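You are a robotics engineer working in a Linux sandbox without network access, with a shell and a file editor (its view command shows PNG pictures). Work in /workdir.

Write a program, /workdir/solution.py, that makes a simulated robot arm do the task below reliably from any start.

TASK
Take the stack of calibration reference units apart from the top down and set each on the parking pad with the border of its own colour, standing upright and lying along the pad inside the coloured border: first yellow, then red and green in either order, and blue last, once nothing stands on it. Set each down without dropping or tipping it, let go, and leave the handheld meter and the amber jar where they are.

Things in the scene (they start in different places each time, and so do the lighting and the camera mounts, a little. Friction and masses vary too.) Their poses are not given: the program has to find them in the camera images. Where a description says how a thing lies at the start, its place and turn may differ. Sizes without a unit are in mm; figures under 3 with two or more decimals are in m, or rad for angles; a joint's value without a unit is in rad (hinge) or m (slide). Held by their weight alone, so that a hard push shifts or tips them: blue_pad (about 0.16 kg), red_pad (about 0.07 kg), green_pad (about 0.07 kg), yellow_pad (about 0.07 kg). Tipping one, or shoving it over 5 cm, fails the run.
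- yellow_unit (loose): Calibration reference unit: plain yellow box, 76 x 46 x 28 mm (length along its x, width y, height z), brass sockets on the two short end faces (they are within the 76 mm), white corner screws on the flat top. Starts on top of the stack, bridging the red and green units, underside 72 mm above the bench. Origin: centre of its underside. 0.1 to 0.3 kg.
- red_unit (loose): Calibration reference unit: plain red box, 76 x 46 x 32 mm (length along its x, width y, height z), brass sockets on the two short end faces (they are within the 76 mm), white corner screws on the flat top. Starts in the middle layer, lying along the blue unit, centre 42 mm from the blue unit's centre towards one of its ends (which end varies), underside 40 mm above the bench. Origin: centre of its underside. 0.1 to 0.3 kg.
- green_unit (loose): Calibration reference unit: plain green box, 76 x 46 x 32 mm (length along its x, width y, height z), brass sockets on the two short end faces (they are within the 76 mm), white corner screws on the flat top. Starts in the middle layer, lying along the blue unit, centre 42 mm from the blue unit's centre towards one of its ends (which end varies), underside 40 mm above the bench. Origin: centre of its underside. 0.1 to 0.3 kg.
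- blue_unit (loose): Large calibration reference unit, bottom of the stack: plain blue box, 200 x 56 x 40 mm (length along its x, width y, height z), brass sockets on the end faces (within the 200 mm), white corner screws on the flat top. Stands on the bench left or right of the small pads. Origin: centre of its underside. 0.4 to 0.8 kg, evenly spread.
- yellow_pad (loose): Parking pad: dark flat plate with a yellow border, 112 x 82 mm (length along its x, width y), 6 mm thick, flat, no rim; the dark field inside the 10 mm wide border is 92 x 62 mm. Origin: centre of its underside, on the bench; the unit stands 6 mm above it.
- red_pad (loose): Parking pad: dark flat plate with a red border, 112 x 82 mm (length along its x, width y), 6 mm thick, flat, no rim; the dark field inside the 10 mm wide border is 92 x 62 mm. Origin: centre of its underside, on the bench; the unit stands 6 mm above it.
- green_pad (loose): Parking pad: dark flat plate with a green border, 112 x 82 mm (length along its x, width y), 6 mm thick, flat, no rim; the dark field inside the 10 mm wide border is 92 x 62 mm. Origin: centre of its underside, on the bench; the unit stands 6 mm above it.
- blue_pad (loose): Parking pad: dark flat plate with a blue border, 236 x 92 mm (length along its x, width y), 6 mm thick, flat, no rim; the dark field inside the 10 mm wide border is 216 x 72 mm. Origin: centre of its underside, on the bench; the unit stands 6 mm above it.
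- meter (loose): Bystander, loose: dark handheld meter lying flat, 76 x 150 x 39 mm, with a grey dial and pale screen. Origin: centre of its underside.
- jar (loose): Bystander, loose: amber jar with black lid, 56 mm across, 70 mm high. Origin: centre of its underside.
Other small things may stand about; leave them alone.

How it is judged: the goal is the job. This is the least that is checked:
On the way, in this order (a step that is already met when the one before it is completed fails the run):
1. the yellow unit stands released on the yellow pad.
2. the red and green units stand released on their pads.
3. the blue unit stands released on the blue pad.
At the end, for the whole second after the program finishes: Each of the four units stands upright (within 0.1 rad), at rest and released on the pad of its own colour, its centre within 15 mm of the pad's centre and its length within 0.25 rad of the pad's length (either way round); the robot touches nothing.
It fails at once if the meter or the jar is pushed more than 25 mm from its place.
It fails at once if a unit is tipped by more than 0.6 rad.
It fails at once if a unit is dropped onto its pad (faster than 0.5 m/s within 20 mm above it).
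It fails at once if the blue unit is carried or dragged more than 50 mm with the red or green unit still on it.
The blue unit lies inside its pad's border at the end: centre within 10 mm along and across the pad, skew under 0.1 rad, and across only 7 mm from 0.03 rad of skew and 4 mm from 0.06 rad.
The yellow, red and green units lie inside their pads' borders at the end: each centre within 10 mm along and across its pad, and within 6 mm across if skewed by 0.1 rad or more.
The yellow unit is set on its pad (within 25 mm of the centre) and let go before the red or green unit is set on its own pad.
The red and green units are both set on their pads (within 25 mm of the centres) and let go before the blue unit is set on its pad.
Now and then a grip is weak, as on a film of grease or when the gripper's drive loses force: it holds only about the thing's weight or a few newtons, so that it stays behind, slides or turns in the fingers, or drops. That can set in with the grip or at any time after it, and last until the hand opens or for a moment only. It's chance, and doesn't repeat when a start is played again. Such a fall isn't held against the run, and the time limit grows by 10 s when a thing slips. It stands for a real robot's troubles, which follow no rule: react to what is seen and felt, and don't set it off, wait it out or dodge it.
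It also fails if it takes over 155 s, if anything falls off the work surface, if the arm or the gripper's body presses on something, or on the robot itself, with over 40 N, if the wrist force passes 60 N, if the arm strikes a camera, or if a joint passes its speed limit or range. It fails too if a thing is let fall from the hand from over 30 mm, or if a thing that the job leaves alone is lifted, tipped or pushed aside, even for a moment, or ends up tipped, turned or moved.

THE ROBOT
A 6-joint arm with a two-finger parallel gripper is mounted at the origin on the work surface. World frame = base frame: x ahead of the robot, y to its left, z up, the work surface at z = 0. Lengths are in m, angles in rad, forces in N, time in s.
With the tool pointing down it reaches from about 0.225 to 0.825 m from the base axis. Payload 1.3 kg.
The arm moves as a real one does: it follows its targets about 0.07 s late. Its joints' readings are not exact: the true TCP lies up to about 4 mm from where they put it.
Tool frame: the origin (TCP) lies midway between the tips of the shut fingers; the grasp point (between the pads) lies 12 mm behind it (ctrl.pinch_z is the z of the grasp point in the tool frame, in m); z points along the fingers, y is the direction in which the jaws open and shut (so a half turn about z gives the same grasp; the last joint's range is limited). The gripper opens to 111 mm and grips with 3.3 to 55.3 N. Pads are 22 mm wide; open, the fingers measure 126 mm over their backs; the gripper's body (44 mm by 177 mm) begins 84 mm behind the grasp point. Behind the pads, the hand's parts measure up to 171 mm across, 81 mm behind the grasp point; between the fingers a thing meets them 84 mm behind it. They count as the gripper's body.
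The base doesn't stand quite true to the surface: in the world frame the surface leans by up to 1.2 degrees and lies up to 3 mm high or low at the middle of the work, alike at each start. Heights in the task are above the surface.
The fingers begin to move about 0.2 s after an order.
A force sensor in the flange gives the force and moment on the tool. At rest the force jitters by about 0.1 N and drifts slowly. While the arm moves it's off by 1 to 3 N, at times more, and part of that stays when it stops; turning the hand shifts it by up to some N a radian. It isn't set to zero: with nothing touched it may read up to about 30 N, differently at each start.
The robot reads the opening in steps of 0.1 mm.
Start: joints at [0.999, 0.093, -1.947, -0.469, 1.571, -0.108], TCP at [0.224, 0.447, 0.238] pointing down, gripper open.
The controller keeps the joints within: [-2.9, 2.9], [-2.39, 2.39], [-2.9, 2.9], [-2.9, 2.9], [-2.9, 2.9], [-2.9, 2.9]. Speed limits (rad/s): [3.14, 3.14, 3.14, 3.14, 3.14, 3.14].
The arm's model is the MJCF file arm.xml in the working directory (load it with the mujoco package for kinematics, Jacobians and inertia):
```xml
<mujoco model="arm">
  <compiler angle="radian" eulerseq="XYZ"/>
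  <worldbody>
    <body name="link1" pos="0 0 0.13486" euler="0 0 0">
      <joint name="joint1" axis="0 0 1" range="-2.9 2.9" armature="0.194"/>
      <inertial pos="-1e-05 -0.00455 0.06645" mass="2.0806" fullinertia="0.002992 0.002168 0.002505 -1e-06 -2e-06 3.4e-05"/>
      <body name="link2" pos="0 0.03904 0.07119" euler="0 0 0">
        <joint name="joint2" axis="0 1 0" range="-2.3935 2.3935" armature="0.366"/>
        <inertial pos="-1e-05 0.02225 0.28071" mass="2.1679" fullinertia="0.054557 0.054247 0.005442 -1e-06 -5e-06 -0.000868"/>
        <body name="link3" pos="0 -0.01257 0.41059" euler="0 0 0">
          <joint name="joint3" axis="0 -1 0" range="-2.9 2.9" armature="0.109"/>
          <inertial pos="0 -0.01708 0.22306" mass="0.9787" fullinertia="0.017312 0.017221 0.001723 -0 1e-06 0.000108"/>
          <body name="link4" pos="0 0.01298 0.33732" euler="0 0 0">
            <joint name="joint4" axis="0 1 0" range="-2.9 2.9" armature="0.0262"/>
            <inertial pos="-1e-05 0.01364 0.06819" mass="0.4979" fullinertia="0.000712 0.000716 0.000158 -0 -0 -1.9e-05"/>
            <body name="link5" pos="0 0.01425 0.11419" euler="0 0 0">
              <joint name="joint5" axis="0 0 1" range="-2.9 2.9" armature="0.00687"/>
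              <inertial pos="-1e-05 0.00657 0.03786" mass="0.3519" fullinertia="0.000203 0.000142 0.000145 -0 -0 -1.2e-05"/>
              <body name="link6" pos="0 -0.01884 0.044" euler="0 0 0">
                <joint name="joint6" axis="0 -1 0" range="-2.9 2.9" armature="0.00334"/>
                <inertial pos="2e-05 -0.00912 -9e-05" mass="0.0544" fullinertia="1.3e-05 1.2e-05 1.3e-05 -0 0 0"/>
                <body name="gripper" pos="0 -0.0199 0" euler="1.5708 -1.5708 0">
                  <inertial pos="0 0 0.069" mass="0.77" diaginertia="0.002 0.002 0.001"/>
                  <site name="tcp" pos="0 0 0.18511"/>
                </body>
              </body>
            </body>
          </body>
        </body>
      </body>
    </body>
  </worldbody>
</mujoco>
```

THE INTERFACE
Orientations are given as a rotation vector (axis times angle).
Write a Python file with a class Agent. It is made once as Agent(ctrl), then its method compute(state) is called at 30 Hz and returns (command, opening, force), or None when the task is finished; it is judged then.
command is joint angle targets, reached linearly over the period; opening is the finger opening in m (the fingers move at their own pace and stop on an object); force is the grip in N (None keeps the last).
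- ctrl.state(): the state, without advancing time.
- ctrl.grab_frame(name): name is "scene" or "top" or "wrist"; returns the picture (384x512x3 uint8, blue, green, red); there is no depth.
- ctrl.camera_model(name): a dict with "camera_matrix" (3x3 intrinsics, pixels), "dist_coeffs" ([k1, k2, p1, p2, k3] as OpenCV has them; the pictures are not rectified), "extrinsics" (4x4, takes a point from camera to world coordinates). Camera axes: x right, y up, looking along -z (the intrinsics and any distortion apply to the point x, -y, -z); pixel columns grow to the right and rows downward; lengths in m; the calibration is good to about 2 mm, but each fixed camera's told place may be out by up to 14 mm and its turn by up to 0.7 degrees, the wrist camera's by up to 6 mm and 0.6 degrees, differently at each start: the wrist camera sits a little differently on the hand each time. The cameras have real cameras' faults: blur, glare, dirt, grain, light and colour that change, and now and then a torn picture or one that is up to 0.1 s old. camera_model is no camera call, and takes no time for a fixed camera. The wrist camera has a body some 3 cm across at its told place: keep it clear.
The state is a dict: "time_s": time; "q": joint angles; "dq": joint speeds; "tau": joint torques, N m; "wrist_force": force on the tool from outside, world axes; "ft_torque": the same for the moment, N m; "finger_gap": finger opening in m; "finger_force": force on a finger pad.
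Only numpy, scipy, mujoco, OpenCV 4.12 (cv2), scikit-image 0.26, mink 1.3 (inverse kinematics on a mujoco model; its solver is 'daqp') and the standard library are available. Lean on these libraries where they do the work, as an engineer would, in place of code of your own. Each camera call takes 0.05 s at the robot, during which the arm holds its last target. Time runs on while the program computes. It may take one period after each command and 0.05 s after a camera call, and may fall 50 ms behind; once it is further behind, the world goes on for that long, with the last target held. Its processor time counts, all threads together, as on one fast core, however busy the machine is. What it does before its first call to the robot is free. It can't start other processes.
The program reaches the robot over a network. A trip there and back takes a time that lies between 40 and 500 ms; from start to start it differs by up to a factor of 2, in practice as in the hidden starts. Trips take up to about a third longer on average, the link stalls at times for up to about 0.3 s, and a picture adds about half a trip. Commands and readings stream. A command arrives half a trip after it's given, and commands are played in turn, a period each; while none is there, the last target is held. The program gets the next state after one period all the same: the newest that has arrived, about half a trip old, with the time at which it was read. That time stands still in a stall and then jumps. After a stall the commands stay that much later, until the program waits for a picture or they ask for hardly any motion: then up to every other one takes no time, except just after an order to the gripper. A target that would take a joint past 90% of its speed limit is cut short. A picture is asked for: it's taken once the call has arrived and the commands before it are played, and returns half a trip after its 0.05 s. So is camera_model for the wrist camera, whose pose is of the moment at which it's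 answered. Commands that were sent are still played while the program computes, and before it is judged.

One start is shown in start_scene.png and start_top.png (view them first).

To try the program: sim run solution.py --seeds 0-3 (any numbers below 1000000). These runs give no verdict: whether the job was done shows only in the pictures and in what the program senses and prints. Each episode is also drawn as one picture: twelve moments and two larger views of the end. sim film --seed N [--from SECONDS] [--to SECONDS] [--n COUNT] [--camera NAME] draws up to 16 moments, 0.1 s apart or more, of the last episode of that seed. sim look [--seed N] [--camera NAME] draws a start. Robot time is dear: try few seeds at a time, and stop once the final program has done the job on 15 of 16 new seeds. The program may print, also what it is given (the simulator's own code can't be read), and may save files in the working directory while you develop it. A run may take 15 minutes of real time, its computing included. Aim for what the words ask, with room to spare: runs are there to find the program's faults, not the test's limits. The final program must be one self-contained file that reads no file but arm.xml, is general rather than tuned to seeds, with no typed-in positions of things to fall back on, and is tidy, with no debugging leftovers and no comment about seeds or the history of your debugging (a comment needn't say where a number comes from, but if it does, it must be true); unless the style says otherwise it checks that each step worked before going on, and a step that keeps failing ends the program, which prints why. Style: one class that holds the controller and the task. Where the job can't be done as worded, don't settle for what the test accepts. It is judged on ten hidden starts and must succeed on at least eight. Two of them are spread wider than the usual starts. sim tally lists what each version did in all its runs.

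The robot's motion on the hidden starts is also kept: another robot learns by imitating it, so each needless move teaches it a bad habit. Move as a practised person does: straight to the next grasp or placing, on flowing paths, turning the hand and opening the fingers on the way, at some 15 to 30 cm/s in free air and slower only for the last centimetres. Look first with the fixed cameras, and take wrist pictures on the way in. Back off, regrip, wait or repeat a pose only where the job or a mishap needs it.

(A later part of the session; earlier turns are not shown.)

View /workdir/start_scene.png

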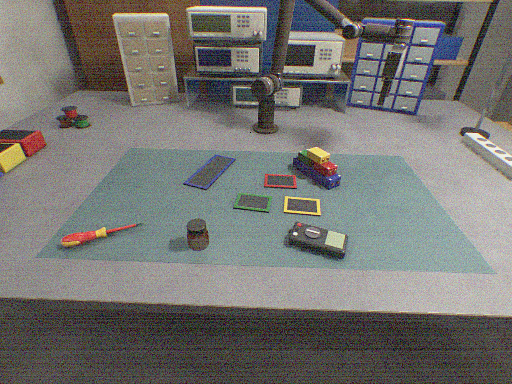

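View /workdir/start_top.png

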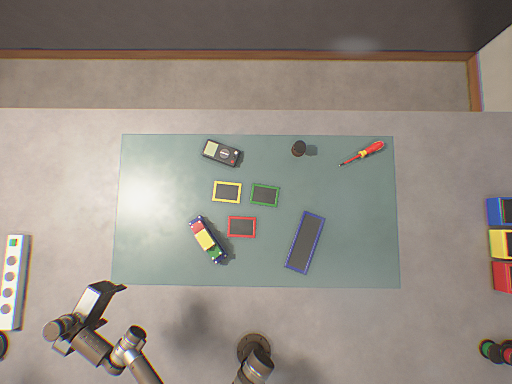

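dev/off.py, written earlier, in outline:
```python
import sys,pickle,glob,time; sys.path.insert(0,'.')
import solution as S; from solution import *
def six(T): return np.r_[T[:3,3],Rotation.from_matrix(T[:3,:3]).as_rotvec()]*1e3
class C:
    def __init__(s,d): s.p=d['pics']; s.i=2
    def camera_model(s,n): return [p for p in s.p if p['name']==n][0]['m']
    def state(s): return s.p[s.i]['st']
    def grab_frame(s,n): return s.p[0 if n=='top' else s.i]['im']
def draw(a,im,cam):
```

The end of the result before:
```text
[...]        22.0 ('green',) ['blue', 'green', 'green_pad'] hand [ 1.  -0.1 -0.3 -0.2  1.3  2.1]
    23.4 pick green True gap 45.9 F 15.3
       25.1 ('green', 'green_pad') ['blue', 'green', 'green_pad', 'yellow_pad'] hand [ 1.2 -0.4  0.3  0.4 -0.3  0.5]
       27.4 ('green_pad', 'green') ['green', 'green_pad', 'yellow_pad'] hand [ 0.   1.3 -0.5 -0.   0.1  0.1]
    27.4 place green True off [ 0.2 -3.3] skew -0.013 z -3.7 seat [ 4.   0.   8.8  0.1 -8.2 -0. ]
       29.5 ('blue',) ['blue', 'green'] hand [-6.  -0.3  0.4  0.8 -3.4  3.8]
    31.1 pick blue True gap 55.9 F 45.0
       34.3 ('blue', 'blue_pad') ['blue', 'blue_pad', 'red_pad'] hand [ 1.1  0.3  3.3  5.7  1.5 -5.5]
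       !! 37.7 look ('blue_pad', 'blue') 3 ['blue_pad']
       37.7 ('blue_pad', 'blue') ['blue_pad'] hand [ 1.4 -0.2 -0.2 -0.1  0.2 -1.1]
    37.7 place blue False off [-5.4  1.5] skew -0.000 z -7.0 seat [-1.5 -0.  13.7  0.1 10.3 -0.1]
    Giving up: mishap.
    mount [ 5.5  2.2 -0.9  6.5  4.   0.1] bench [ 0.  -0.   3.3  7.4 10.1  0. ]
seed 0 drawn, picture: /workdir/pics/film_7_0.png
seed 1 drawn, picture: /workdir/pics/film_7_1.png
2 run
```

```bash
cd /workdir; cat > dev/show.py <<'E'
import sys,pickle; sys.path.insert(0,'.'); sys.path.insert(0,'dev')
from off import *
d=pickle.load(open(f'data/r_{sys.argv[1]}.pkl','rb'))
class C2:
    def camera_model(s,n): return d['lens'][n]
    def state(s): return d['log'][0][0]
a=Agent(C2()); idx=eval(sys.argv[2]) if len(sys.argv)>2 else range(2,len(d['pics'])); ims=[]
for i in idx:
    p=d['pics'][i]; a.pose,a.parent=p.get('after',p['before'][:2]); a.picture_gap=p['gap']; im=draw(a,p['im'],p['cam'])
    cv2.putText(im,'%d %.1f %s'%(i,p['st']['time_s'],p['phase']),(5,30),0,1,(0,0,255),2); ims.append(im)
c=2 if len(ims)<=4 else 3 if len(ims)<=9 else 4
while len(ims)%c: ims.append(ims[0]*0)
o=np.vstack([np.hstack(ims[i:i+c]) for i in range(0,len(ims),c)]); f=1800/o.shape[1]
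cv2.imwrite('pics/s.png',cv2.resize(o,None,fx=f,fy=f,interpolation=cv2.INTER_AREA))
E
cat > dev/tr.py <<'E'
import sys,pickle,numpy as np,mujoco
np.set_printoptions(precision=1,suppress=True,linewidth=200)
d=pickle.load(open(f'data/r_{sys.argv[1]}.pkl','rb')); m=mujoco.MjModel.from_xml_path('arm.xml');D=mujoco.MjData(m)
for st,p,o,ph,q in d['log'][::int(sys.argv[4]) if len(sys.argv)>4 else 1]:
    if float(sys.argv[2])<st['time_s']<float(sys.argv[3]):
        D.qpos[:]=st['q'];mujoco.mj_kinematics(m,D); print('%.2f'%st['time_s'],ph,p[:3]*1e3,D.site_xpos[0]*1e3,st['wrist_force'],(st['ft_torque']*100),'%.0f %.1f %.1f'%(o*1e3,st['finger_gap']*1e3,st['finger_force']))
E
python3 dev/show.py 4511336 'range(2,14)'; python3 dev/tr.py 4783217 10.9 13; python3 dev/tr.py 4511336 17.1 20;python3 dev/tr.py 4511336 34.3 37
```

View /workdir/pics/s.png

View /workdir/pics/film_7_0.png

```text
10.91 pick red [634.9 192.4  41.8] [635.4 192.6  50.7] [  5.9  14.2 -24.9] [ 43.5 -40.6 -15.3] 0 72.0 0.0
10.93 pick red [634.9 192.4  41.8] [635.3 192.6  49.2] [  4.9  14.  -25.3] [ 44.3 -40.3 -15.1] 0 72.0 0.0
10.96 pick red [634.9 192.4  41.8] [635.1 192.6  46.7] [  5.5  14.7 -25.3] [ 44.3 -41.  -16. ] 0 72.0 0.0
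11.00 pick red [634.9 192.4  41.8] [634.9 192.5  44.3] [  5.3  14.6 -25.5] [ 44.2 -41.1 -16. ] 0 72.0 0.0
11.04 pick red [634.9 192.4  41.8] [634.9 192.5  43. ] [  4.8  14.4 -24.6] [ 43.2 -40.  -15.3] 0 72.0 0.0
11.07 pick red [634.9 192.4  41.8] [635.  192.6  42.5] [  4.5  14.7 -25. ] [ 42.9 -41.3 -15.4] 0 72.0 0.0
11.11 pick red [634.9 192.4  41.8] [635.2 192.6  42.3] [  4.4  14.5 -24.7] [ 43.1 -39.1 -14.4] 0 71.4 0.0
11.13 pick red [634.9 192.4  41.8] [635.2 192.6  42.2] [  4.8  14.1 -24.7] [ 43.4 -39.5 -14.6] 0 69.4 0.0
11.17 pick red [634.9 192.4  41.8] [635.3 192.6  42.2] [  4.2  14.5 -24.5] [ 42.5 -38.9 -15.6] 0 65.6 0.0
11.22 pick red [634.9 192.4  41.8] [635.3 192.6  42.2] [  4.2  14.8 -25.1] [ 42.9 -39.9 -15.1] 0 58.5 0.0
11.24 pick red [634.9 192.4  41.8] [635.3 192.6  42.2] [  4.7  14.6 -24.8] [ 42.5 -40.3 -15.3] 0 54.8 0.0
11.28 pick red [634.9 192.4  41.8] [635.3 192.6  42.2] [  4.1  14.5 -24.6] [ 42.4 -39.9 -15.7] 0 49.6 0.0
11.31 place red [634.9 192.4  41.9] [635.3 192.6  42.2] [  7.4  15.1 -27.9] [ 50.2 -75.9 -16.2] 0 45.9 25.0
11.34 place red [634.9 192.4  42. ] [635.2 192.6  42.1] [  4.6  14.8 -24.7] [ 43.7 -39.3 -15.9] 0 45.9 25.0
11.38 place red [634.9 192.4  42.4] [635.2 192.6  42.1] [  4.5  14.2 -24.9] [ 43.3 -38.6 -14.3] 0 45.9 25.0
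11.42 place red [634.9 192.4  43.2] [635.2 192.6  42.1] [  4.5  14.2 -24.6] [ 42.1 -39.9 -13.9] 0 45.9 25.0
11.43 place red [634.9 192.4  44.4] [635.2 192.6  42.1] [  4.7  15.  -24.5] [ 44.6 -41.2 -15.6] 0 45.9 25.0
11.47 place red [634.9 192.4  46.4] [635.2 192.6  42.1] [  4.4  14.6 -24.8] [ 43.9 -42.2 -15.9] 0 45.9 25.0
11.49 place red [634.9 192.4  49. ] [635.2 192.6  42.1] [  4.4  14.6 -24.6] [ 42.8 -41.2 -15.2] 0 45.9 18.8
11.53 place red [634.9 192.4  52.3] [635.2 192.6  42.1] [  4.5  14.4 -24.6] [ 43.7 -40.6 -15.1] 0 46.0 8.8
11.56 place red [634.9 192.4  56.2] [635.2 192.6  42.1] [  4.4  14.4 -24.4] [ 43.6 -40.7 -15.8] 0 46.0 7.3
11.59 place red [634.9 192.4  60.6] [635.2 192.6  42.1] [  4.5  14.7 -24.3] [ 43.5 -40.1 -16.1] 0 46.0 7.0
11.62 place red [634.9 192.4  65.5] [635.2 192.6  42.1] [  4.4  14.6 -24.3] [ 43.3 -41.5 -15.8] 0 46.0 6.9
11.68 place red [634.9 192.4  70.5] [635.2 192.6  42.1] [  4.4  14.2 -24.6] [ 43.  -43.2 -17.2] 0 46.0 6.9
11.71 place red [634.9 192.4  75.7] [635.1 192.5  42.1] [  5.4  14.7 -23.7] [ 45.8 -59.1 -15.4] 0 46.0 6.9
11.73 place red [634.8 192.2  80.8] [634.6 192.4  42.1] [  6.6  14.4 -23.7] [ 46.7 -64.  -16. ] 0 46.0 6.9
11.77 place red [634.5 191.5  85.6] [633. 192.  42.] [  5.3  14.2 -25. ] [ 46.4 -55.8 -15.8] 0 46.0 6.9
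11.81 place red [633.9 190.3  90.1] [631.  191.5  43.1] [  4.5  14.4 -26.4] [ 44.  -46.1 -17.1] 0 46.0 6.9
11.83 place red [632.9 188.2  94. ] [630.2 191.3  45. ] [  4.5  14.2 -26.9] [ 43.1 -50.1 -17. ] 0 46.0 6.9
11.87 place red [631.4 185.1  97.3] [629.5 191.2  48.9] [  3.4  14.1 -26.3] [ 44.9 -45.3 -17.3] 0 46.0 6.9
11.92 place red [629.3 181.   99.9] [629.8 191.3  56.8] [  5.6  14.3 -24.9] [ 45.2 -40.  -16.5] 0 46.0 6.9
11.94 place red [626.7 175.7 101.8] [630.2 191.4  61.2] [  5.5  14.4 -25.6] [ 43.4 -41.9 -16.5] 0 45.9 6.9
11.97 place red [623.6 169.3 103.1] [630.5 191.6  66.9] [  5.4  13.7 -25.6] [ 44.1 -43.4 -16.6] 0 45.9 6.9
12.01 place red [620.1 162.2 103.9] [631.  191.6  72.6] [  6.8  14.2 -25.4] [ 47.6 -61.5 -17.4] 0 41.6 0.0
12.04 place red [620.1 162.2 103.9] [631.  191.2  78.2] [  4.9  14.4 -24.5] [ 44.5 -46.  -16.3] 0 31.0 0.0
17.29 place red [424.6  96.1 101.4] [424.3  96.5 101.2] [  3.6 -12.1  -9.1] [-17.5  -0.7  -9.9] 0 45.9 24.9
17.32 place red [424.7  96.  100.9] [424.4  96.5 101.3] [  3.4 -12.1  -9.4] [-20.4   0.9  -9.5] 0 45.9 24.9
17.36 place red [424.7  95.8  99.9] [424.4  96.7 101.3] [  3.9 -12.1  -9.1] [-16.9   0.8  -9. ] 0 45.9 24.9
17.39 place red [424.9  95.5  98.3] [424.5  96.6 101.4] [  3.8 -12.3  -9.3] [-17.4   1.1  -9.2] 0 45.9 24.9
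17.43 place red [425.   95.1  96. ] [424.6  96.5 101.5] [  3.6 -12.1  -9.4] [-18.    1.4  -9.4] 0 45.9 24.9
17.45 place red [425.3  94.6  92.8] [424.6  96.5 101.6] [  3.5 -11.7  -8.7] [-19.2  -0.3  -9.6] 0 45.9 24.9
17.48 place red [425.5  94.   88.9] [424.6  96.4 101.6] [  3.7 -11.8  -9.1] [-20.4   0.5  -9.8] 0 45.9 24.9
17.52 place red [425.8  93.3  84.3] [424.7  96.3 101.6] [  4.1 -12.   -9. ] [-19.8  -2.4  -7.9] 0 45.9 24.9
17.52 place red [426.   92.7  79.3] [424.7  96.3 101.6] [  4.1 -12.   -9. ] [-19.8  -2.4  -7.9] 0 45.9 24.9
17.59 place red [426.2  92.2  73.9] [424.5  96.1 101.5] [  3.7 -11.7  -9.2] [-18.9   1.8  -9. ] 0 45.9 24.9
17.62 place red [426.4  91.7  68.4] [424.8  96.  101.6] [  2.9 -11.8  -9. ] [-19.2   5.   -9. ] 0 45.9 24.9
17.64 place red [426.5  91.4  62.9] [425.1  96.  101.8] [  2.5 -12.1  -8.8] [-20.1   8.9  -9.1] 0 45.9 24.9
17.66 place red [426.6  91.2  57.5] [425.7  96.  101.7] [  2.4 -12.1  -8.1] [-20.7   5.7 -10. ] 0 45.9 24.9
17.69 place red [426.6  91.1  52.3] [426.4  96.  100.8] [  4.9 -11.1  -8.6] [-17.8 -10.7  -8.3] 0 45.9 24.9
17.73 place red [426.6  91.1  47.2] [426.2  95.8  98.6] [  2.9 -11.4  -7.6] [-18.3  12.4  -7.6] 0 45.9 24.9
17.77 place red [426.6  91.1  42.3] [426.8  95.5  95.9] [  2.9 -11.8  -7.5] [-15.7   0.3  -8.6] 0 45.9 24.9
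17.83 place red [426.6  91.1  37.8] [427.3  94.4  87.5] [  3.5 -11.4  -7.9] [-16.2   2.   -9.6] 0 45.9 24.9
17.85 place red [426.6  91.1  33.7] [427.3  94.   84.9] [  4.3 -11.8  -8. ] [-18.1   3.2  -8.2] 0 45.9 24.9
17.88 place red [426.6  91.1  30.2] [427.3  93.4  79.5] [  4.5 -11.7  -7.6] [-18.6   1.  -10. ] 0 45.9 24.9
17.93 place red [426.6  91.1  27.2] [426.9  92.6  72.7] [  3.7 -11.7  -9.4] [-17.1   6.1  -8.4] 0 45.9 24.9
17.96 place red [426.6  91.1  24.9] [427.1  92.1  67.9] [  3.  -11.7  -9.2] [-19.5   9.7  -9.4] 0 45.9 24.9
17.98 place red [426.6  91.1  23.1] [427.6  91.8  64.2] [  3.5 -12.   -8.7] [-19.6  -0.7  -8.3] 0 45.9 24.9
18.02 place red [426.6  91.1  21.8] [428.   91.7  59. ] [  3.8 -11.8  -8.3] [-16.1  -1.6  -9.2] 0 45.9 24.9
18.06 place red [426.6  91.1  20.8] [427.8  91.5  52.4] [  4.3 -11.4  -8.6] [-18.6   1.   -9.4] 0 45.9 24.9
18.09 place red [426.6  91.1  20. ] [427.6  91.6  47.2] [  4.7 -12.7  -8.8] [-17.4   2.8  -9.5] 0 45.9 24.9
18.13 place red [426.6  91.1  19.3] [427.5  91.7  41.3] [  3.5 -11.3  -9.1] [-16.9   2.3  -9.8] 0 45.9 24.9
18.16 place red [426.6  91.1  18.6] [427.4  91.8  38.1] [  3.5 -12.   -9. ] [-17.6   0.9  -8.9] 0 45.9 24.9
18.16 place red [426.6  91.1  17.9] [427.4  91.8  38.1] [  3.5 -12.   -9. ] [-17.6   0.9  -8.9] 0 45.9 24.9
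18.19 place red [426.6  91.1  17.3] [427.4  91.9  34.3] [  4.2 -11.9  -8.3] [-16.4   1.   -8.5] 0 45.9 24.9
18.27 place red [426.6  91.1  16.6] [427.3  92.1  27.9] [  3.9 -11.9  -9.1] [-17.9   3.   -9.5] 0 45.9 24.9
18.29 place red [426.6  91.1  15.9] [427.4  92.1  26.3] [  3.7 -12.   -9.4] [-17.7   1.5  -9.5] 0 45.9 24.9
18.30 place red [426.6  91.1  15.3] [427.4  92.1  25.9] [  3.9 -11.6  -9.1] [-17.6   2.3  -9. ] 0 45.9 24.9
18.33 place red [426.6  91.1  14.6] [427.5  92.1  24.4] [  4.1 -12.   -9.1] [-16.9   1.7  -8.2] 0 45.9 24.9
18.40 place red [426.6  91.1  13.9] [427.5  92.   22.1] [  4.1 -12.1  -8.9] [-16.3   1.9  -8.3] 0 45.9 24.9
18.42 place red [426.6  91.1  13.3] [427.5  92.   21.6] [  3.3 -12.1  -8.7] [-17.3   2.2  -9.4] 0 45.9 24.9
18.45 place red [426.6  91.1  12.6] [427.5  91.9  20.7] [  2.9 -11.7  -8.5] [-17.4   1.5  -7.5] 0 45.9 24.9
18.48 place red [426.6  91.1  11.9] [427.5  91.8  19.9] [  3.3 -12.   -8.4] [-16.6   0.9  -8.3] 0 45.9 24.9
18.52 place red [426.6  91.1  11.3] [427.3  91.8  18.8] [  3.3 -11.7  -8.1] [-16.4   1.6  -8.7] 0 45.9 24.9
18.57 place red [426.6  91.1  10.6] [427.2  91.7  17.7] [  3.1 -12.2  -8.3] [-18.1   1.6 -10.4] 0 45.9 24.9
18.60 place red [426.6  91.1   9.9] [427.1  91.6  16.9] [  3.3 -11.9  -8.7] [-17.    2.8 -10.1] 0 45.9 24.9
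18.62 place red [426.6  91.1   9.3] [427.1  91.6  16.5] [  4.  -11.6  -8.7] [-17.2   1.3  -8. ] 0 45.9 24.9
18.65 place red [426.6  91.1   8.6] [427.   91.6  15.7] [  3.7 -11.8  -8.7] [-17.8   1.4  -9. ] 0 45.9 24.9
18.68 place red [426.6  91.1   8. ] [427.   91.6  15.1] [  3.9 -12.4  -8.8] [-17.2   0.9 -10.4] 0 45.9 24.9
18.69 place red [426.6  91.1   7.4] [426.9  91.6  14.7] [  4.1 -12.2  -8.6] [-17.9   1.4  -8.8] 0 45.9 24.9
18.73 place red [426.6  91.1   6.9] [426.9  91.6  13.9] [  3.6 -12.5  -8.6] [-17.1   0.8  -9.3] 0 45.9 24.9
18.78 place red [426.6  91.1   6.5] [426.8  91.5  12.6] [  3.  -11.7  -8.6] [-18.1   0.8  -8. ] 0 45.9 24.9
18.81 place red [426.6  91.1   6.2] [426.8  91.5  12.1] [  3.8 -12.   -8.8] [-16.8   2.   -9.3] 0 45.9 24.9
18.84 place red [426.6  91.1   5.9] [426.8  91.5  11.4] [  3.4 -11.7  -8.5] [-16.6   0.5  -9.4] 0 45.9 24.9
18.89 place red [426.6  91.1   5.8] [426.8  91.4  10.3] [  3.4 -12.3  -8.3] [-16.7   1.6  -8.3] 0 45.9 24.9
18.93 place red [426.6  91.1   5.7] [426.8  91.3   9.7] [  2.9 -12.7  -5.8] [-17.1  21.1  -8.7] 0 45.9 24.9
18.95 place red [426.6  91.1   5.6] [427.3  91.7   9.7] [  3.4 -12.6  -6. ] [-18.1  17.3  -8.3] 0 45.9 24.9
18.98 place red [426.6  91.1   5.6] [428.   92.3   9.5] [  3.3 -12.   -4.1] [ -9.   16.6 -10.3] 0 45.9 24.9
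19.02 place red [426.6  91.1   9.4] [428.3  92.5   9.4] [  2.  -12.6  -0.9] [-5.1 49.9 -4.8] 72 45.9 25.0
19.05 place red [426.6  91.1   9.4] [428.6  92.6   9.4] [  1.1 -12.3   1.8] [-3.4 72.7 -7.8] 72 45.9 25.2
19.09 place red [426.6  91.1   9.4] [429.5  92.8   9.4] [  2.2 -12.6   3. ] [ 1.3 62.5 -7.5] 72 45.9 25.5
19.12 place red [426.6  91.1   9.4] [429.6  92.8   9.4] [  0.3 -13.    4.9] [-0.6 88.1 -8.8] 72 45.9 26.2
19.17 place red [426.6  91.1   9.4] [430.   92.9   9.4] [  0.9 -13.1   5.6] [-2.6 84.6 -8.3] 72 45.9 26.3
19.19 place red [426.6  91.1   9.4] [430.2  92.9   9.4] [  1.4 -12.5   5.8] [-2.8 84.8 -7.2] 72 45.9 26.4
19.20 pick green [426.6  91.1   9.4] [430.2  92.9   9.4] [  1.  -12.6   6.2] [-1.6 86.6 -7.6] 72 45.9 26.6
19.57 pick green [426.6  91.1   9.6] [429.2  92.    9.5] [  5.  -12.1   0.1] [-12.   -7.6 -10.5] 72 64.4 3.0
19.60 pick green [426.6  91.1  10. ] [429.2  92.    9.6] [  5.1 -12.1   0.4] [-14.2  -9.7  -9.4] 72 68.3 3.2
19.63 pick green [426.6  91.1  10.7] [429.3  92.    9.6] [  5.6 -11.9  -0.5] [-10.4 -17.4  -9.8] 72 70.1 3.0
19.64 pick green [426.6  91.1  12.1] [429.3  92.    9.6] [  5.6 -12.3   0.1] [-10.9 -17.3  -9.2] 72 70.4 3.1
19.68 pick green [426.6  91.1  14. ] [429.3  92.    9.6] [  5.  -11.9   0.3] [-13.6 -12.   -8.9] 72 71.2 3.3
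19.74 pick green [426.6  91.1  16.7] [429.3  92.    9.6] [  5.2 -12.2   0.2] [-11.5 -14.6 -10. ] 72 71.8 3.2
19.77 pick green [426.6  91.1  20.1] [429.3  92.    9.6] [  5.5 -12.1  -0.3] [-11.8 -14.4  -9.2] 72 71.9 3.2
19.80 pick green [426.6  91.1  24.1] [429.3  92.    9.6] [  5.7 -12.2   0.1] [-13.2 -17.3  -9. ] 72 71.9 3.1
19.83 pick green [426.6  91.1  28.6] [429.3  92.    9.6] [  5.7 -12.   -0. ] [-11.4 -18.4  -9.4] 72 71.9 3.4
19.88 pick green [426.6  91.1  33.6] [428.7  91.9   9.5] [  6.  -11.9  -1.4] [-12.7 -19.7 -11.1] 72 72.0 2.5
19.90 pick green [426.6  91.1  38.7] [428.   91.8   9.5] [  5.1 -11.7  -3.1] [-14.4 -17.3  -9.7] 72 72.0 1.8
19.93 pick green [426.6  91.1  44. ] [426.6  91.6   9.4] [  4.5 -12.1  -5.9] [-13.7 -12.6 -10.5] 72 72.0 0.2
19.97 pick green [426.6  91.1  49.4] [424.6  91.3   9.6] [  3.2 -11.7  -7.4] [-18.4   5.6  -9.1] 72 72.0 0.0
19.98 pick green [426.6  91.1  54.7] [424.3  91.2   9.9] [  2.3 -12.4  -7.9] [-17.2   7.7 -10. ] 72 72.0 0.0
34.38 place blue [561.5 250.7 110.9] [559.1 251.9 110. ] [ -2.4 -14.3 -12.4] [ -5.6  10.8 -23.2] 0 55.9 44.9
34.41 place blue [561.5 251.2 110.8] [559.2 251.8 110.1] [ -2.8 -13.8 -12.5] [ -6.   11.3 -24.1] 0 55.9 44.9
34.44 place blue [561.6 252.3 110.4] [559.5 251.6 110.1] [ -2.2 -14.  -12.2] [ -4.8  12.7 -23.1] 0 55.9 44.9
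34.48 place blue [561.7 254.  109.9] [559.9 251.2 110.3] [ -1.9 -14.2 -12.3] [ -5.8  11.  -24.6] 0 55.9 44.9
34.52 place blue [562.  256.6 109. ] [560.3 250.7 110.3] [ -1.6 -14.2 -12.1] [-10.7  11.4 -22.6] 0 55.9 44.9
34.55 place blue [562.2 260.1 107.8] [560.5 250.4 110.4] [ -2.  -14.  -12.3] [ -9.6  11.1 -23.1] 0 55.9 44.9
34.58 place blue [562.6 264.5 106.4] [560.7 250.4 110.5] [ -2.  -14.1 -11.9] [ -6.9  10.9 -23.4] 0 55.9 44.9
34.62 place blue [563.  269.8 104.6] [560.8 250.3 110.5] [ -2.2 -13.8 -11.8] [ -9.1  11.4 -23.5] 0 55.9 44.9
34.65 place blue [563.5 275.7 102.6] [560.9 250.4 110.5] [ -2.1 -14.3 -11.7] [ -8.7  12.9 -23.5] 0 55.9 44.9
34.68 place blue [564.  282.2 100.5] [561.1 250.6 110.4] [ -2.3 -14.3 -12.2] [ -7.9  14.6 -23.9] 0 55.9 44.9
34.72 place blue [564.6 289.   98.2] [561.5 250.9 110.2] [ -2.5 -14.3 -12.4] [ -8.1  16.6 -23.4] 0 55.9 44.9
34.74 place blue [565.2 296.   95.9] [562.  251.2 109.9] [ -2.6 -14.5 -12.3] [ -9.1  16.2 -23.3] 0 55.9 44.9
34.77 place blue [565.7 303.   93.5] [562.8 251.7 109.3] [ -2.4 -15.3 -12.1] [-16.7  13.9 -22.1] 0 55.9 44.9
34.82 place blue [566.3 310.   91.2] [564.  253.1 108.1] [ -0.7 -13.9 -12.6] [  0.8  -5.  -23.6] 0 55.9 44.9
34.84 place blue [566.9 316.9  88.9] [564.3 253.8 107.4] [ -1.9 -14.7 -12.6] [ -4.5  10.  -22.5] 0 55.9 44.9
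34.88 place blue [567.4 323.7  86.4] [564.8 254.7 106.4] [ -3.3 -16.8 -12. ] [-27.1  37.  -22.3] 0 55.9 44.9
34.92 place blue [568.  330.2  83.9] [567.1 257.7 104.8] [ -0.7 -18.4 -11.7] [-53.2  -7.  -24.9] 0 55.9 44.9
34.95 place blue [568.4 336.2  81.1] [567.9 263.3 103.2] [ -0.9 -18.5 -12. ] [-54.3  -5.5 -21.8] 0 55.9 44.9
34.99 place blue [568.9 341.4  78.1] [567.7 274.  100.8] [ -1.7 -16.5 -11.2] [-14.7   6.  -24. ] 0 55.9 44.9
35.02 place blue [569.2 345.8  74.7] [567.2 283.2  98.5] [ -2.4 -16.3 -12.3] [ -5.2   9.7 -22.4] 0 55.9 44.9
35.03 place blue [569.5 349.3  70.9] [567.  285.5  97.9] [ -1.6 -15.9 -12.4] [ -4.8  10.5 -22.4] 0 55.9 44.9
35.04 place blue [569.7 351.9  66.8] [566.8 287.8  97.3] [ -1.8 -15.2 -13.3] [ -5.9  14.5 -25. ] 0 55.9 44.9
35.08 place blue [569.9 353.6  62.3] [566.3 296.9  94.7] [ -1.5 -15.2 -12.8] [ -6.5  12.7 -22.9] 0 55.9 44.9
35.14 place blue [569.9 354.7  57.5] [565.3 314.9  89.8] [ -1.3 -15.6 -12.3] [ -6.9  12.9 -22.6] 0 55.9 44.9
35.19 place blue [570.  355.2  52.6] [564.5 328.7  86.4] [ -2.2 -14.5 -13.4] [ -5.6  12.7 -22.1] 0 55.9 44.9
35.23 place blue [570.  355.4  47.6] [564.  337.8  84.2] [ -4.7 -12.1 -11.6] [ 45.1  34.1 -23.4] 0 55.9 44.9
35.26 place blue [570.  355.4  42.7] [564.7 343.5  81.7] [ -1.4 -13.7 -12.3] [  5.3   3.8 -24.2] 0 55.9 44.9
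35.29 place blue [570.  355.4  38.2] [565.3 348.1  78.8] [ -1.5 -13.7 -12.2] [ -3.    6.  -23.8] 0 55.9 44.9
35.31 place blue [570.  355.4  34.1] [565.4 350.5  77.1] [ -1.  -14.1 -11.8] [ -3.9   9.1 -21.8] 0 55.9 44.9
35.34 place blue [570.  355.4  30.6] [565.5 354.8  73.5] [ -1.5 -12.9 -12.1] [ 10.8  11.1 -23.4] 0 55.9 44.9
35.38 place blue [570.  355.4  27.7] [565.6 358.6  68.4] [ -0.9 -12.4 -12.2] [  2.5   8.8 -24.1] 0 55.9 44.9
35.42 place blue [570.  355.4  25.3] [565.6 360.8  64. ] [ -1.4 -11.2 -11.3] [ 10.6  15.6 -23.1] 0 55.9 44.9
35.43 place blue [570.  355.4  23.5] [565.6 361.5  61.7] [ -2.1 -11.4 -10.8] [ 17.1  18.4 -23. ] 0 55.9 44.9
35.47 place blue [570.  355.4  22.2] [566.1 361.7  56.8] [ -2.4 -12.4 -11. ] [  9.8  20.  -22.8] 0 55.9 44.9
35.52 place blue [570.  355.4  21.2] [568.2 360.3  48.4] [ -1.3 -14.5 -12. ] [ -7.9  14.7 -24.2] 0 55.9 44.9
35.55 place blue [570.  355.4  20.4] [569.3 359.7  45.2] [ -1.5 -14.4 -13.1] [ -6.6  12.5 -23.1] 0 55.9 44.9
35.58 place blue [570.  355.4  19.7] [570.9 358.9  41.4] [ -2.3 -14.4 -12.4] [ -6.   12.7 -23.3] 0 55.9 44.9
35.62 place blue [570.  355.4  19. ] [572.5 358.1  38. ] [ -1.  -14.3 -12.1] [ -4.5   2.5 -24.4] 0 55.9 44.9
35.65 place blue [570.  355.4  18.4] [573.1 357.6  34.8] [ -1.1 -15.2 -11.9] [-16.6  -2.6 -22.7] 0 55.9 44.9
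35.68 place blue [570.  355.4  17.7] [572.8 357.8  31.4] [ -1.1 -14.4 -11.3] [ -2.3   6.9 -23.9] 0 55.9 44.9
35.72 place blue [570.  355.4  17. ] [572.1 357.8  28.2] [ -1.8 -14.1 -11.8] [ -4.6   8.9 -22.8] 0 55.9 44.9
35.75 place blue [570.  355.4  16.4] [571.2 357.7  25.4] [ -1.5 -14.6 -12.8] [ -5.7  13.8 -22.9] 0 55.9 44.9
35.78 place blue [570.  355.4  15.7] [570.6 357.5  23.3] [ -2.  -14.9 -12.5] [ -7.8  16.3 -23.3] 0 55.9 44.9
35.82 place blue [570.  355.4  15. ] [570.2 357.4  21.9] [ -2.  -14.5 -13.1] [ -8.3  17.2 -22.2] 0 55.9 44.9
35.85 place blue [570.  355.4  14.4] [570.1 357.6  21.2] [ -1.8 -13.7 -12.9] [ -7.4  14.5 -23.2] 0 55.9 44.9
35.89 place blue [570.  355.4  13.7] [570.1 358.   20.8] [ -2.2 -14.2 -11.9] [ -6.4  11.4 -23.6] 0 55.9 44.9
35.92 place blue [570.  355.4  13. ] [570.1 358.4  20.5] [ -1.9 -13.9 -11.4] [ -5.3   9.6 -24. ] 0 55.9 44.9
35.95 place blue [570.  355.4  12.4] [570.  358.6  20.1] [ -1.9 -14.3 -11.2] [ -5.1   9.1 -23. ] 0 55.9 44.9
35.98 place blue [570.  355.4  11.7] [569.6 359.1  19.5] [ -2.4 -13.7 -11.2] [ -6.    9.8 -22.9] 0 55.9 44.9
36.02 place blue [570.  355.4  11. ] [569.  359.6  18.6] [ -2.1 -14.3 -12.3] [ -5.8  12.4 -22.8] 0 55.9 44.9
36.05 place blue [570.  355.4  10.4] [568.5 360.   17.6] [ -2.3 -13.2 -12.3] [ 12.1  21.3 -22.9] 0 55.9 44.9
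36.08 place blue [570.  355.4   9.7] [568.6 359.3  16.7] [ -2.1 -14.  -12.5] [ -3.4  12.6 -24.4] 0 55.9 44.9
36.12 place blue [570.  355.4   9.1] [568.9 358.3  15.9] [ -2.9 -14.3 -12.5] [ -7.2  14.8 -23.3] 0 55.9 44.9
36.15 place blue [570.  355.4   8.4] [569.3 357.4  15.1] [ -2.2 -14.  -12.8] [ -6.   12.3 -23.5] 0 55.9 44.9
36.18 place blue [570.  355.4   7.9] [569.7 356.6  14.4] [ -2.3 -14.  -11.6] [ -6.2  10.  -24.6] 0 55.9 44.9
36.23 place blue [570.  355.4   7.4] [570.3 355.7  13.5] [ -2.  -14.  -12.6] [ -5.7  11.  -23.3] 0 55.9 44.9
36.26 place blue [570.  355.4   7. ] [570.6 355.   12.9] [ -2.  -13.7 -11.8] [ -6.3  10.9 -23.2] 0 55.9 44.9
36.28 place blue [570.  355.4   6.6] [570.8 354.5  12.3] [ -2.  -13.7 -12.4] [ -5.2  10.6 -23. ] 0 55.9 44.9
36.32 place blue [570.  355.4   6.4] [571.  354.2  11.6] [ -1.7 -14.5 -12.5] [ -9.3   8.9 -23.7] 0 55.9 44.9
36.35 place blue [570.  355.4   6.2] [570.9 354.2  10.9] [ -1.7 -14.4 -12.2] [ -6.6  10.7 -24.3] 0 55.9 44.9
36.38 place blue [570.  355.4   6.1] [570.8 354.3  10.1] [ -1.6 -14.4 -11.7] [ -5.7  11.6 -21.8] 0 55.9 44.9
36.42 place blue [570.  355.4   6.1] [570.7 354.5   9.4] [ -1.5 -14.8 -12.4] [ -6.2  11.5 -23.4] 0 55.9 44.9
36.45 place blue [570.  355.4   6. ] [570.6 354.6   9. ] [ -2.5 -14.2  -9.8] [-15.6  26.2 -23.5] 0 55.9 44.9
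36.48 place blue [570.  355.4   6. ] [571.1 355.    9.1] [ -1.7 -14.2 -10.9] [ -8.5  17.5 -22.9] 0 55.9 44.9
36.52 place blue [570.  355.4   6. ] [571.3 355.3   9.1] [ -1.8 -14.6 -10.3] [-12.7  28.  -23.7] 0 55.9 44.9
36.55 place blue [570.  355.4   6. ] [571.5 355.3   9. ] [ -2.5 -14.6  -9. ] [-17.9  40.2 -23.9] 0 55.9 44.9
36.58 place blue [570.  355.4   6. ] [571.7 355.4   9. ] [ -2.5 -14.8  -7.1] [-28.5  49.3 -24.4] 0 55.9 44.9
36.60 place blue [570.  355.4   9. ] [571.7 355.5   9. ] [ -2.7 -15.   -6.8] [-31.1  53.  -24. ] 82 55.9 44.9
36.63 place blue [570.  355.4   9. ] [571.8 355.5   9. ] [ -3.5 -14.7  -6. ] [-33.4  60.5 -23.9] 82 55.9 44.9
36.69 place blue [570.  355.4   9. ] [572.  355.6   9. ] [ -3.  -15.4  -4.7] [-39.7  63.7 -25. ] 82 55.9 44.9
36.72 place blue [570.  355.4   9. ] [572.  355.6   9. ] [ -3.3 -15.4  -4.9] [-43.1  65.8 -24.4] 82 55.9 44.9
36.75 place blue [570.  355.4   9. ] [572.1 355.6   9. ] [ -3.1 -15.3  -4. ] [-43.   67.4 -23.9] 82 55.9 44.9
36.77 place blue [570.  355.4   9. ] [572.1 355.7   9. ] [ -3.  -15.1  -4. ] [-43.3  67.2 -24.3] 82 55.9 44.9
36.81 place blue [570.  355.4   9. ] [572.1 355.7   9. ] [ -3.4 -15.4  -3.4] [-48.2  69.6 -24. ] 82 55.9 44.9
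```

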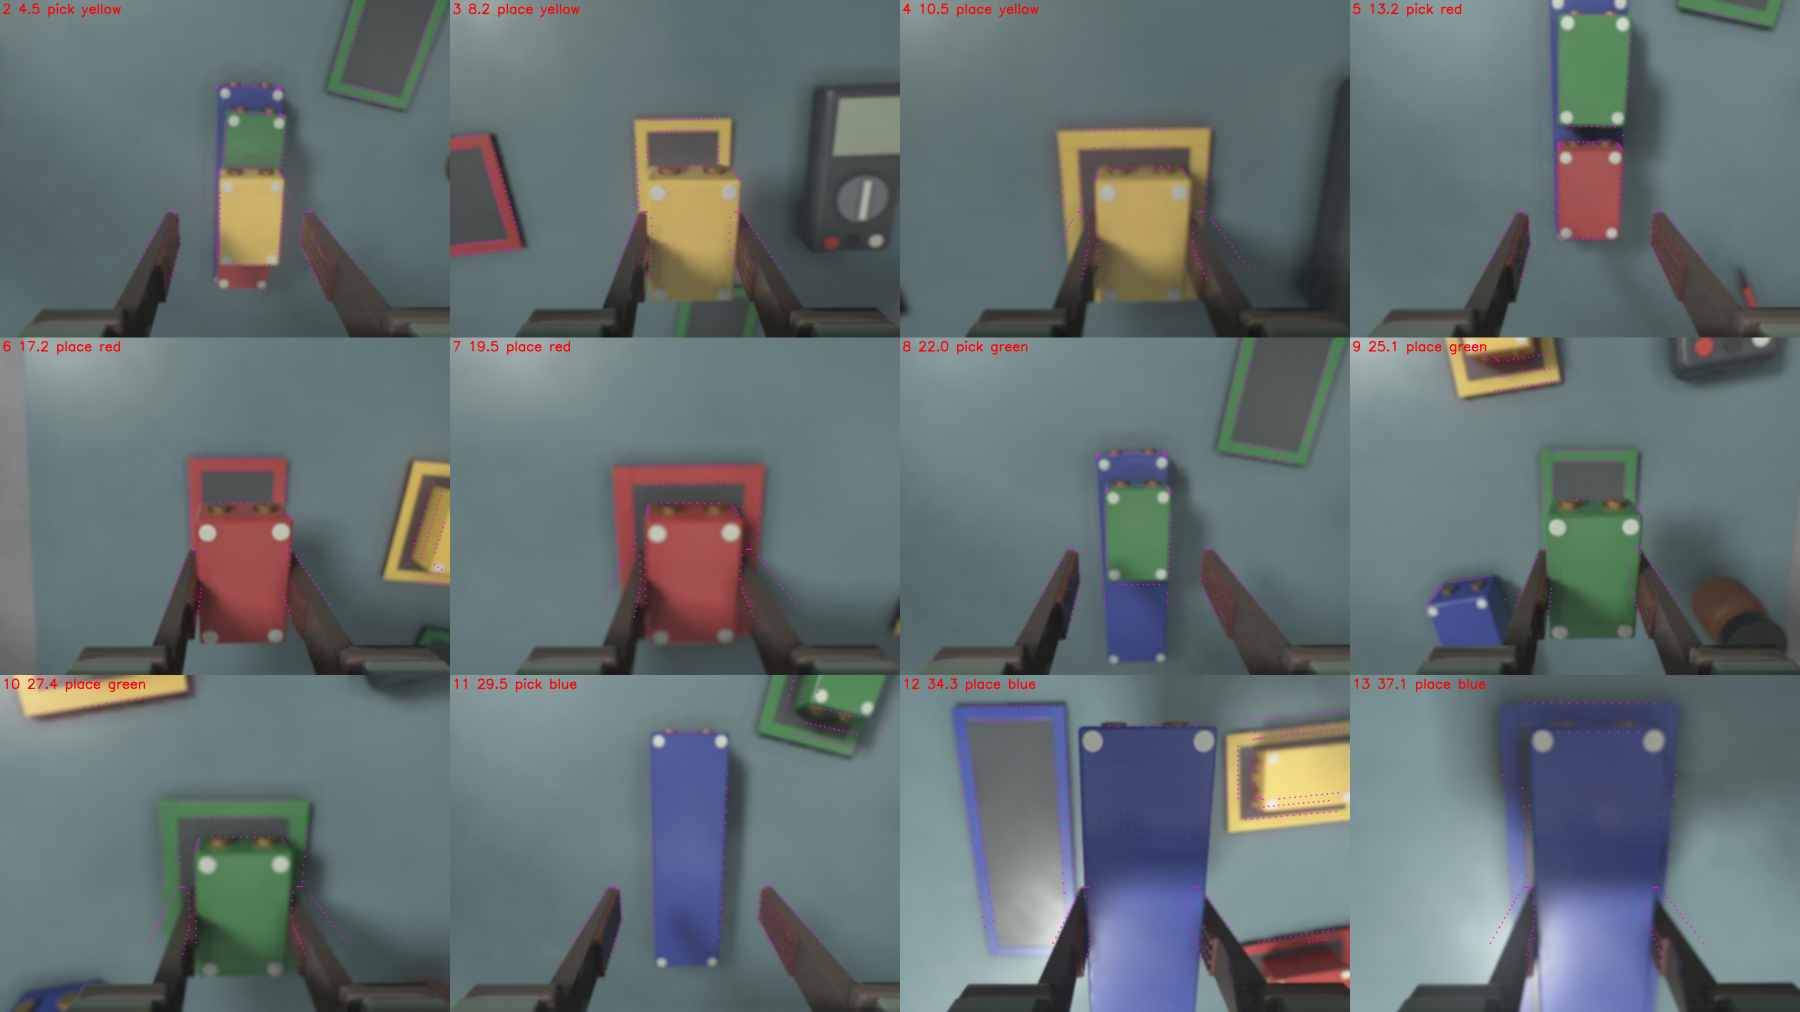

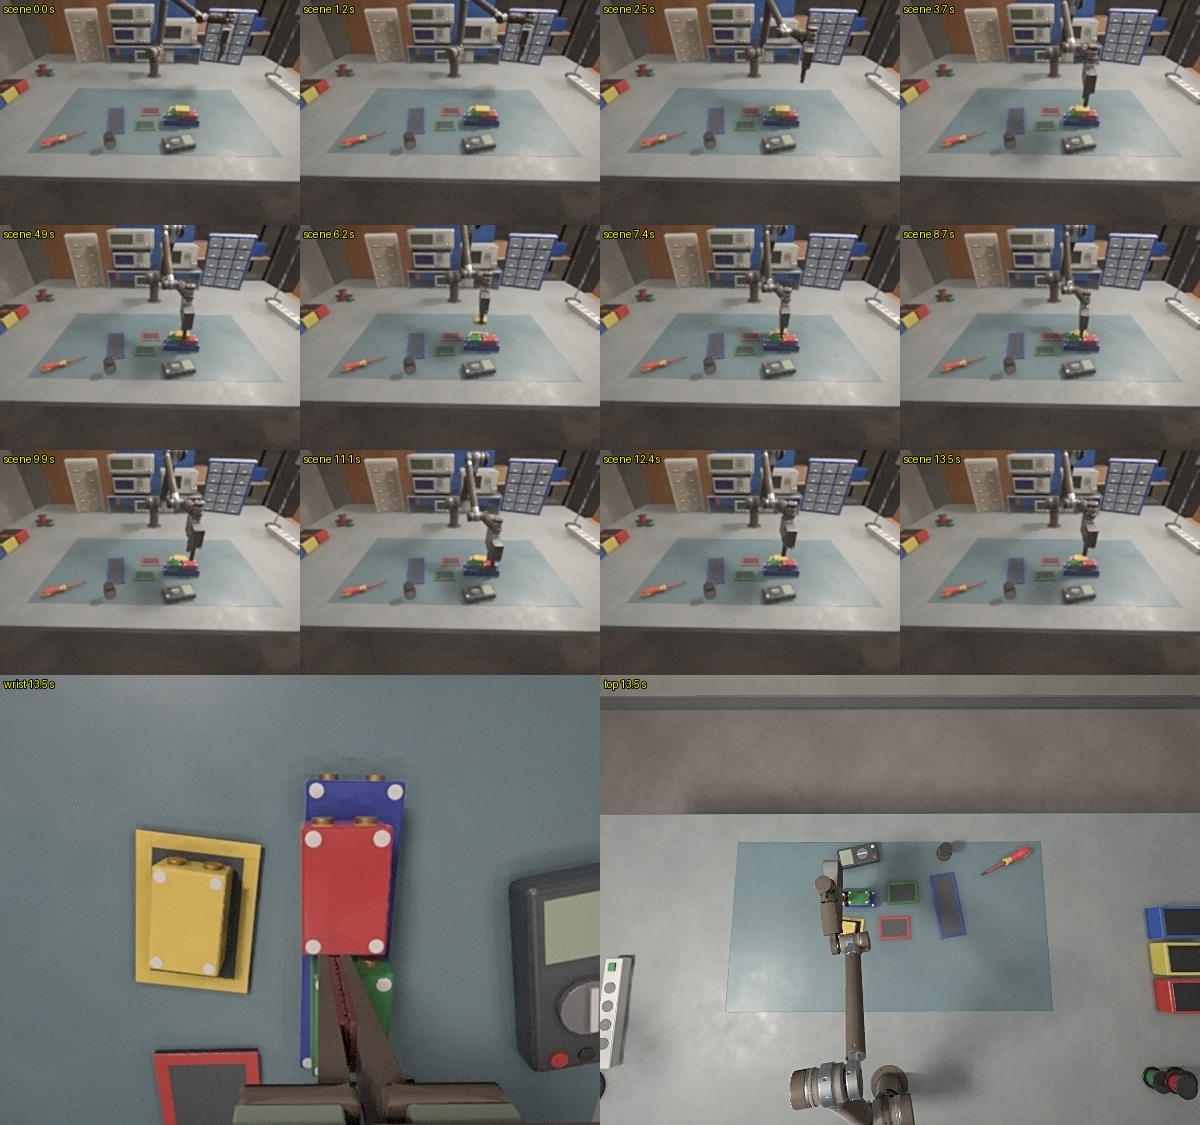

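```bash
cd /workdir; cat > dev/screw.py <<'E'
from off import *
import collections
from scipy.optimize import least_squares
acc=collections.defaultdict(list)
def back(a,uv,n,z):
    L=a.lens['wrist']; x=cv2.undistortPoints(uv.reshape(-1,1,2).astype(float),L['camera_matrix'],L['dist_coeffs']).reshape(-1,2)
    T=a.relative(n,'wrist'); r=np.c_[x[:,0],-x[:,1],-np.ones(len(x))]@T[:3,:3].T; return T[:3,3]+r*((z-T[2,3])/r[:,2])[:,None]
def measure(a,im,n,tag):
    h=body_half(n); P=np.array([[sx*(h[0]-.005),sy*(h[1]-.006),h[2]] for sx in(-1,1) for sy in (-1,1)])
    uv,_=a.linearise('wrist',n,P); t=tint(im,n); out=[]
    vis=~a.obscured('wrist',n,apply(a.relative('wrist',n),P)) if tag!='rel' else np.ones(4,bool)
    for u,v in zip(uv,vis):
        if not v or not(15<u[0]<497 and 15<u[1]<369): out.append(None); continue
        g=im.min(2); x,y=u.astype(int); w=cv2.GaussianBlur(g,(0,0),2.5)[y-10:y+11,x-10:x+11]; j=np.unravel_index(w.argmax(),w.shape); u=np.array([x-10+j[1],y-10+j[0]],float)
        an=np.linspace(0,2*np.pi,24,endpoint=False); d=np.c_[np.cos(an),np.sin(an)]; r=.004*348/-a.relative('wrist',n)[2,3]
        for it in range(2):
            e,ok=a.find_edges(im,t,u+r*d,-d,3,1.5)
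            if ok.sum()<16: break
            f=least_squares(lambda p:np.linalg.norm(e[ok]-p[:2],axis=1)-p[2],[*u,r],loss='cauchy',f_scale=.5).x; u,r=f[:2],f[2]
        else:
            q=back(a,e[ok],n,h[2]); c=back(a,u,n,h[2])[0]; acc[n,'r'].append(np.median(np.linalg.norm(q-c,axis=1))*1e3); out.append(c); continue
        out.append(None)
    for i,j,k in((0,1,'w'),(2,3,'w'),(0,2,'l'),(1,3,'l')):
        if out[i] is not None and out[j] is not None: acc[n,k+tag].append(np.linalg.norm(out[i]-out[j])*500)
    p,nm=a.outline('wrist',n)
    if len(p)>10:
        px,_=a.linearise('wrist',n,p); e,ok=a.find_edges(im,t,px,nm,5,1.5); q=back(a,e,n,h[2]); top=abs(p[:,2]-h[2])<1e-6
        for ax in (0,1):
            for sg in (0,1):
                m=ok&top&(abs(p[:,ax]-(2*sg-1)*h[ax])<1e-6); o=[out[i] for i in range(4) if (i//2 if ax==0 else i%2)==sg and out[i] is not None]
                if m.sum()>4 and len(o)==2: acc[n,'edge%d'%ax].append(abs(np.median(q[m,ax])-np.mean(o,0)[ax])*1e3)
for k,f in enumerate(sorted(glob.glob('data/h_*'))):
    c=C(pickle.load(open(f,'rb'))); a=Agent(c); a.survey()
    for c.i in range(6,10): im=a.grab('wrist'); [a.register(im,'wrist',n) for n in PAD_SIZE]
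    for c.i in (3,4,5,6):
        im=a.grab('wrist'); n=sum(a.register(im,'wrist',n) for n in PAD_SIZE)
        if n:
            for u in UNIT_SIZE: measure(a,im,u,'')
d=pickle.load(open('data/r_4511336.pkl','rb'))
for i,u in ((4,'yellow'),(7,'red'),(10,'green'),(13,'blue')):
    p=d['pics'][i]; a.pose,a.parent=p['after']; a.picture_gap=p['gap']; measure(a,p['im'].astype(np.float32),u,'rel')
for i,u in ((2,'yellow'),(5,'red'),(5,'green'),(8,'green'),(11,'blue')):
    p=d['pics'][i]; a.pose,a.parent=p['after']; a.picture_gap=p['gap']; measure(a,p['im'].astype(np.float32),u,'pick')
for k in sorted(acc): print(k,'%.2f'%np.median(acc[k]),np.array(acc[k]))
im=cv2.imread('pics/film_7_0.png')[760:1060,120:440]; cv2.imwrite('pics/z.png',cv2.resize(im,None,fx=4,fy=4,interpolation=cv2.INTER_CUBIC))
E
python3 dev/screw.py
```

View /workdir/pics/z.png

```text
('blue', 'edge0') 5.54 [5.3 5.4 5.9 5.7]
('blue', 'l') 91.53 [92.2 90.9]
('blue', 'r') 4.32 [3.9 4.  4.  4.2 4.1 4.3 4.5 4.4 4.6 4.5 4.5 4.4 4.3 4.2]
('blue', 'w') 22.01 [22.  22.1 21.7]
('blue', 'wpick') 22.17 [22.2]
('green', 'edge0') 5.60 [5.9 5.3]
('green', 'edge1') 5.36 [5.4 5.5 5.2]
('green', 'lpick') 29.51 [29.5 29.5 29.5]
('green', 'lrel') 29.23 [29.2]
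('green', 'r') 4.10 [3.5 3.9 4.3 4.5 4.2 4.9 4.7 4.1 4.2 4.3 4.  4.  4.  4.  4.  4.  4.1]
('green', 'wpick') 17.22 [17.2 17.2 17.2]
('green', 'wrel') 17.16 [17.2]
('red', 'edge0') 5.36 [5.5 5.5 4.6 5.4 4.9]
('red', 'edge1') 5.67 [6.6 5.2 5.7]
('red', 'lpick') 29.83 [29.8 29.9]
('red', 'lrel') 29.74 [29.7]
('red', 'r') 4.33 [4.  4.  4.  4.2 4.1 4.2 4.3 3.9 4.7 4.5 4.7 4.5 5.  4.7 4.7 4.5 4.5 4.4 4.2 4.2 4.4 4.3]
('red', 'w') 16.84 [17.  17.1 17.2 16.8 16.7 16.8 16.7]
('red', 'wpick') 17.40 [17.4 17.4]
('red', 'wrel') 17.22 [17.2]
('yellow', 'edge0') 5.77 [6.3 5.8 5.7 6.6 6.2 5.6 5.3]
('yellow', 'edge1') 5.81 [5.5 5.8 5.5 5.8 5.3 6.2 6.2 6.1 6.2 5.4 5.6 6. ]
('yellow', 'l') 29.29 [29.4 29.3 29.4 29.3 29.4 29.3 29.  28.9 28.8 28.9 28.9 29.4 28.9]
('yellow', 'lpick') 29.55 [29.4 29.7]
('yellow', 'lrel') 29.37 [29.4]
('yellow', 'r') 3.95 [3.9 3.9 3.9 3.7 3.9 3.7 4.1 3.8 3.9 3.7 3.8 3.7 4.2 3.9 4.1 4.6 4.5 4.5 4.6 4.5 4.4 4.4 4.4 4.7 4.6 4.6 4.4 4.6 3.4 3.9 4.1 3.7 3.4 3.8 3.8]
('yellow', 'w') 17.00 [17.1 17.  17.  17.1 17.2 17.2 17.  16.8 16.8 16.8 16.8 16.7]
('yellow', 'wpick') 17.20 [17.2 17.2]
('yellow', 'wrel') 17.00 [17.]
```

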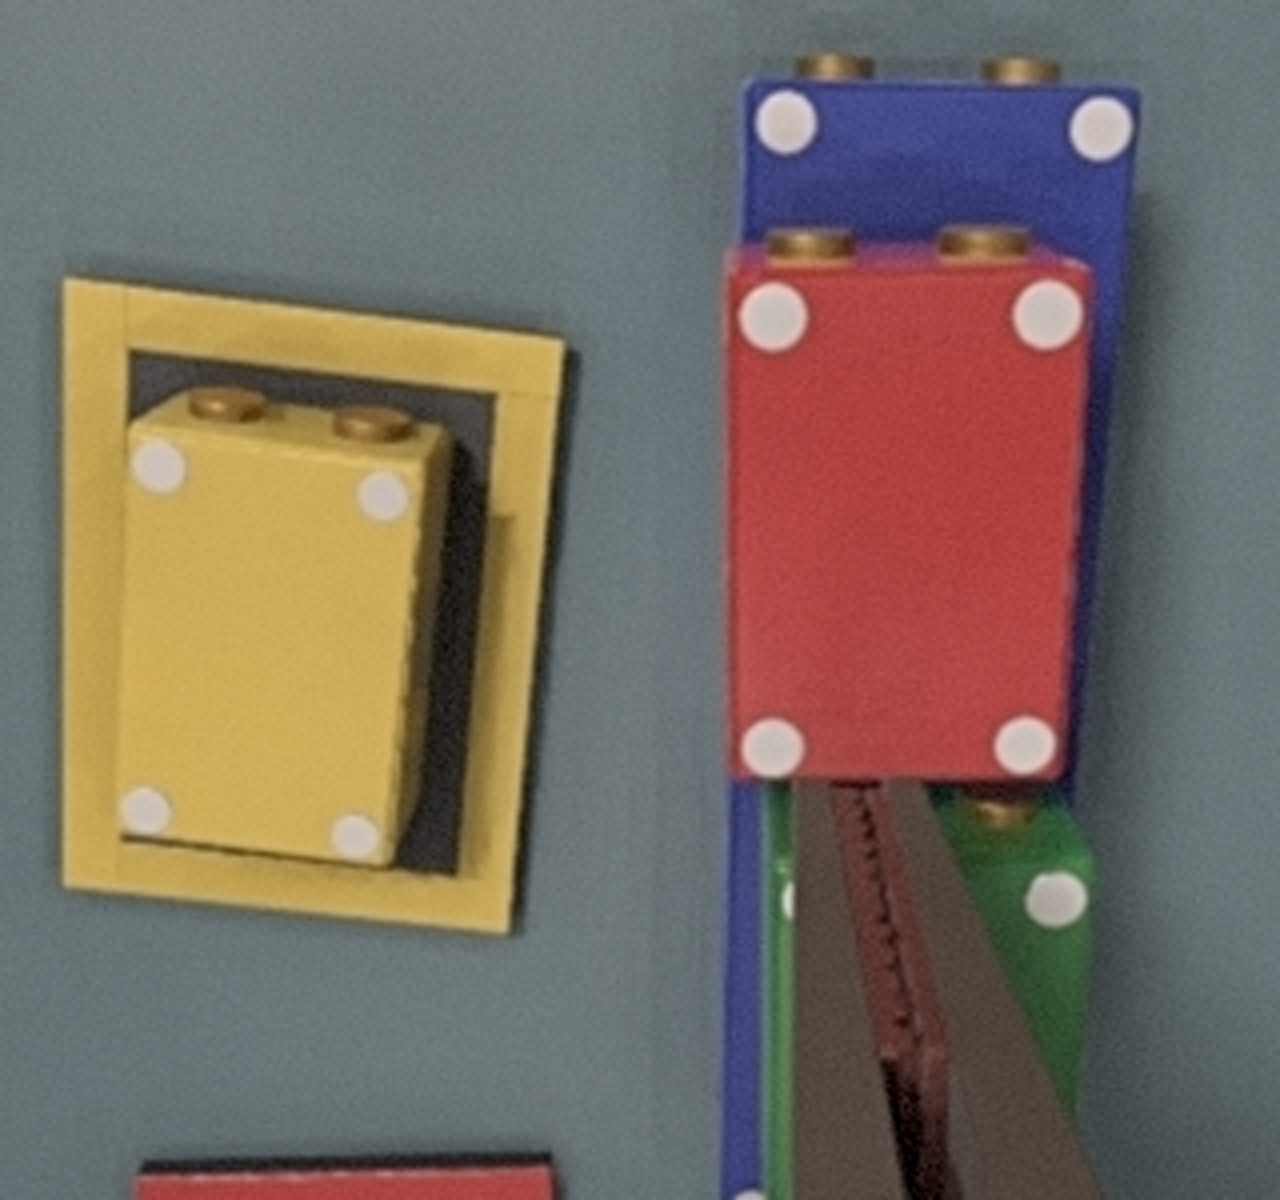

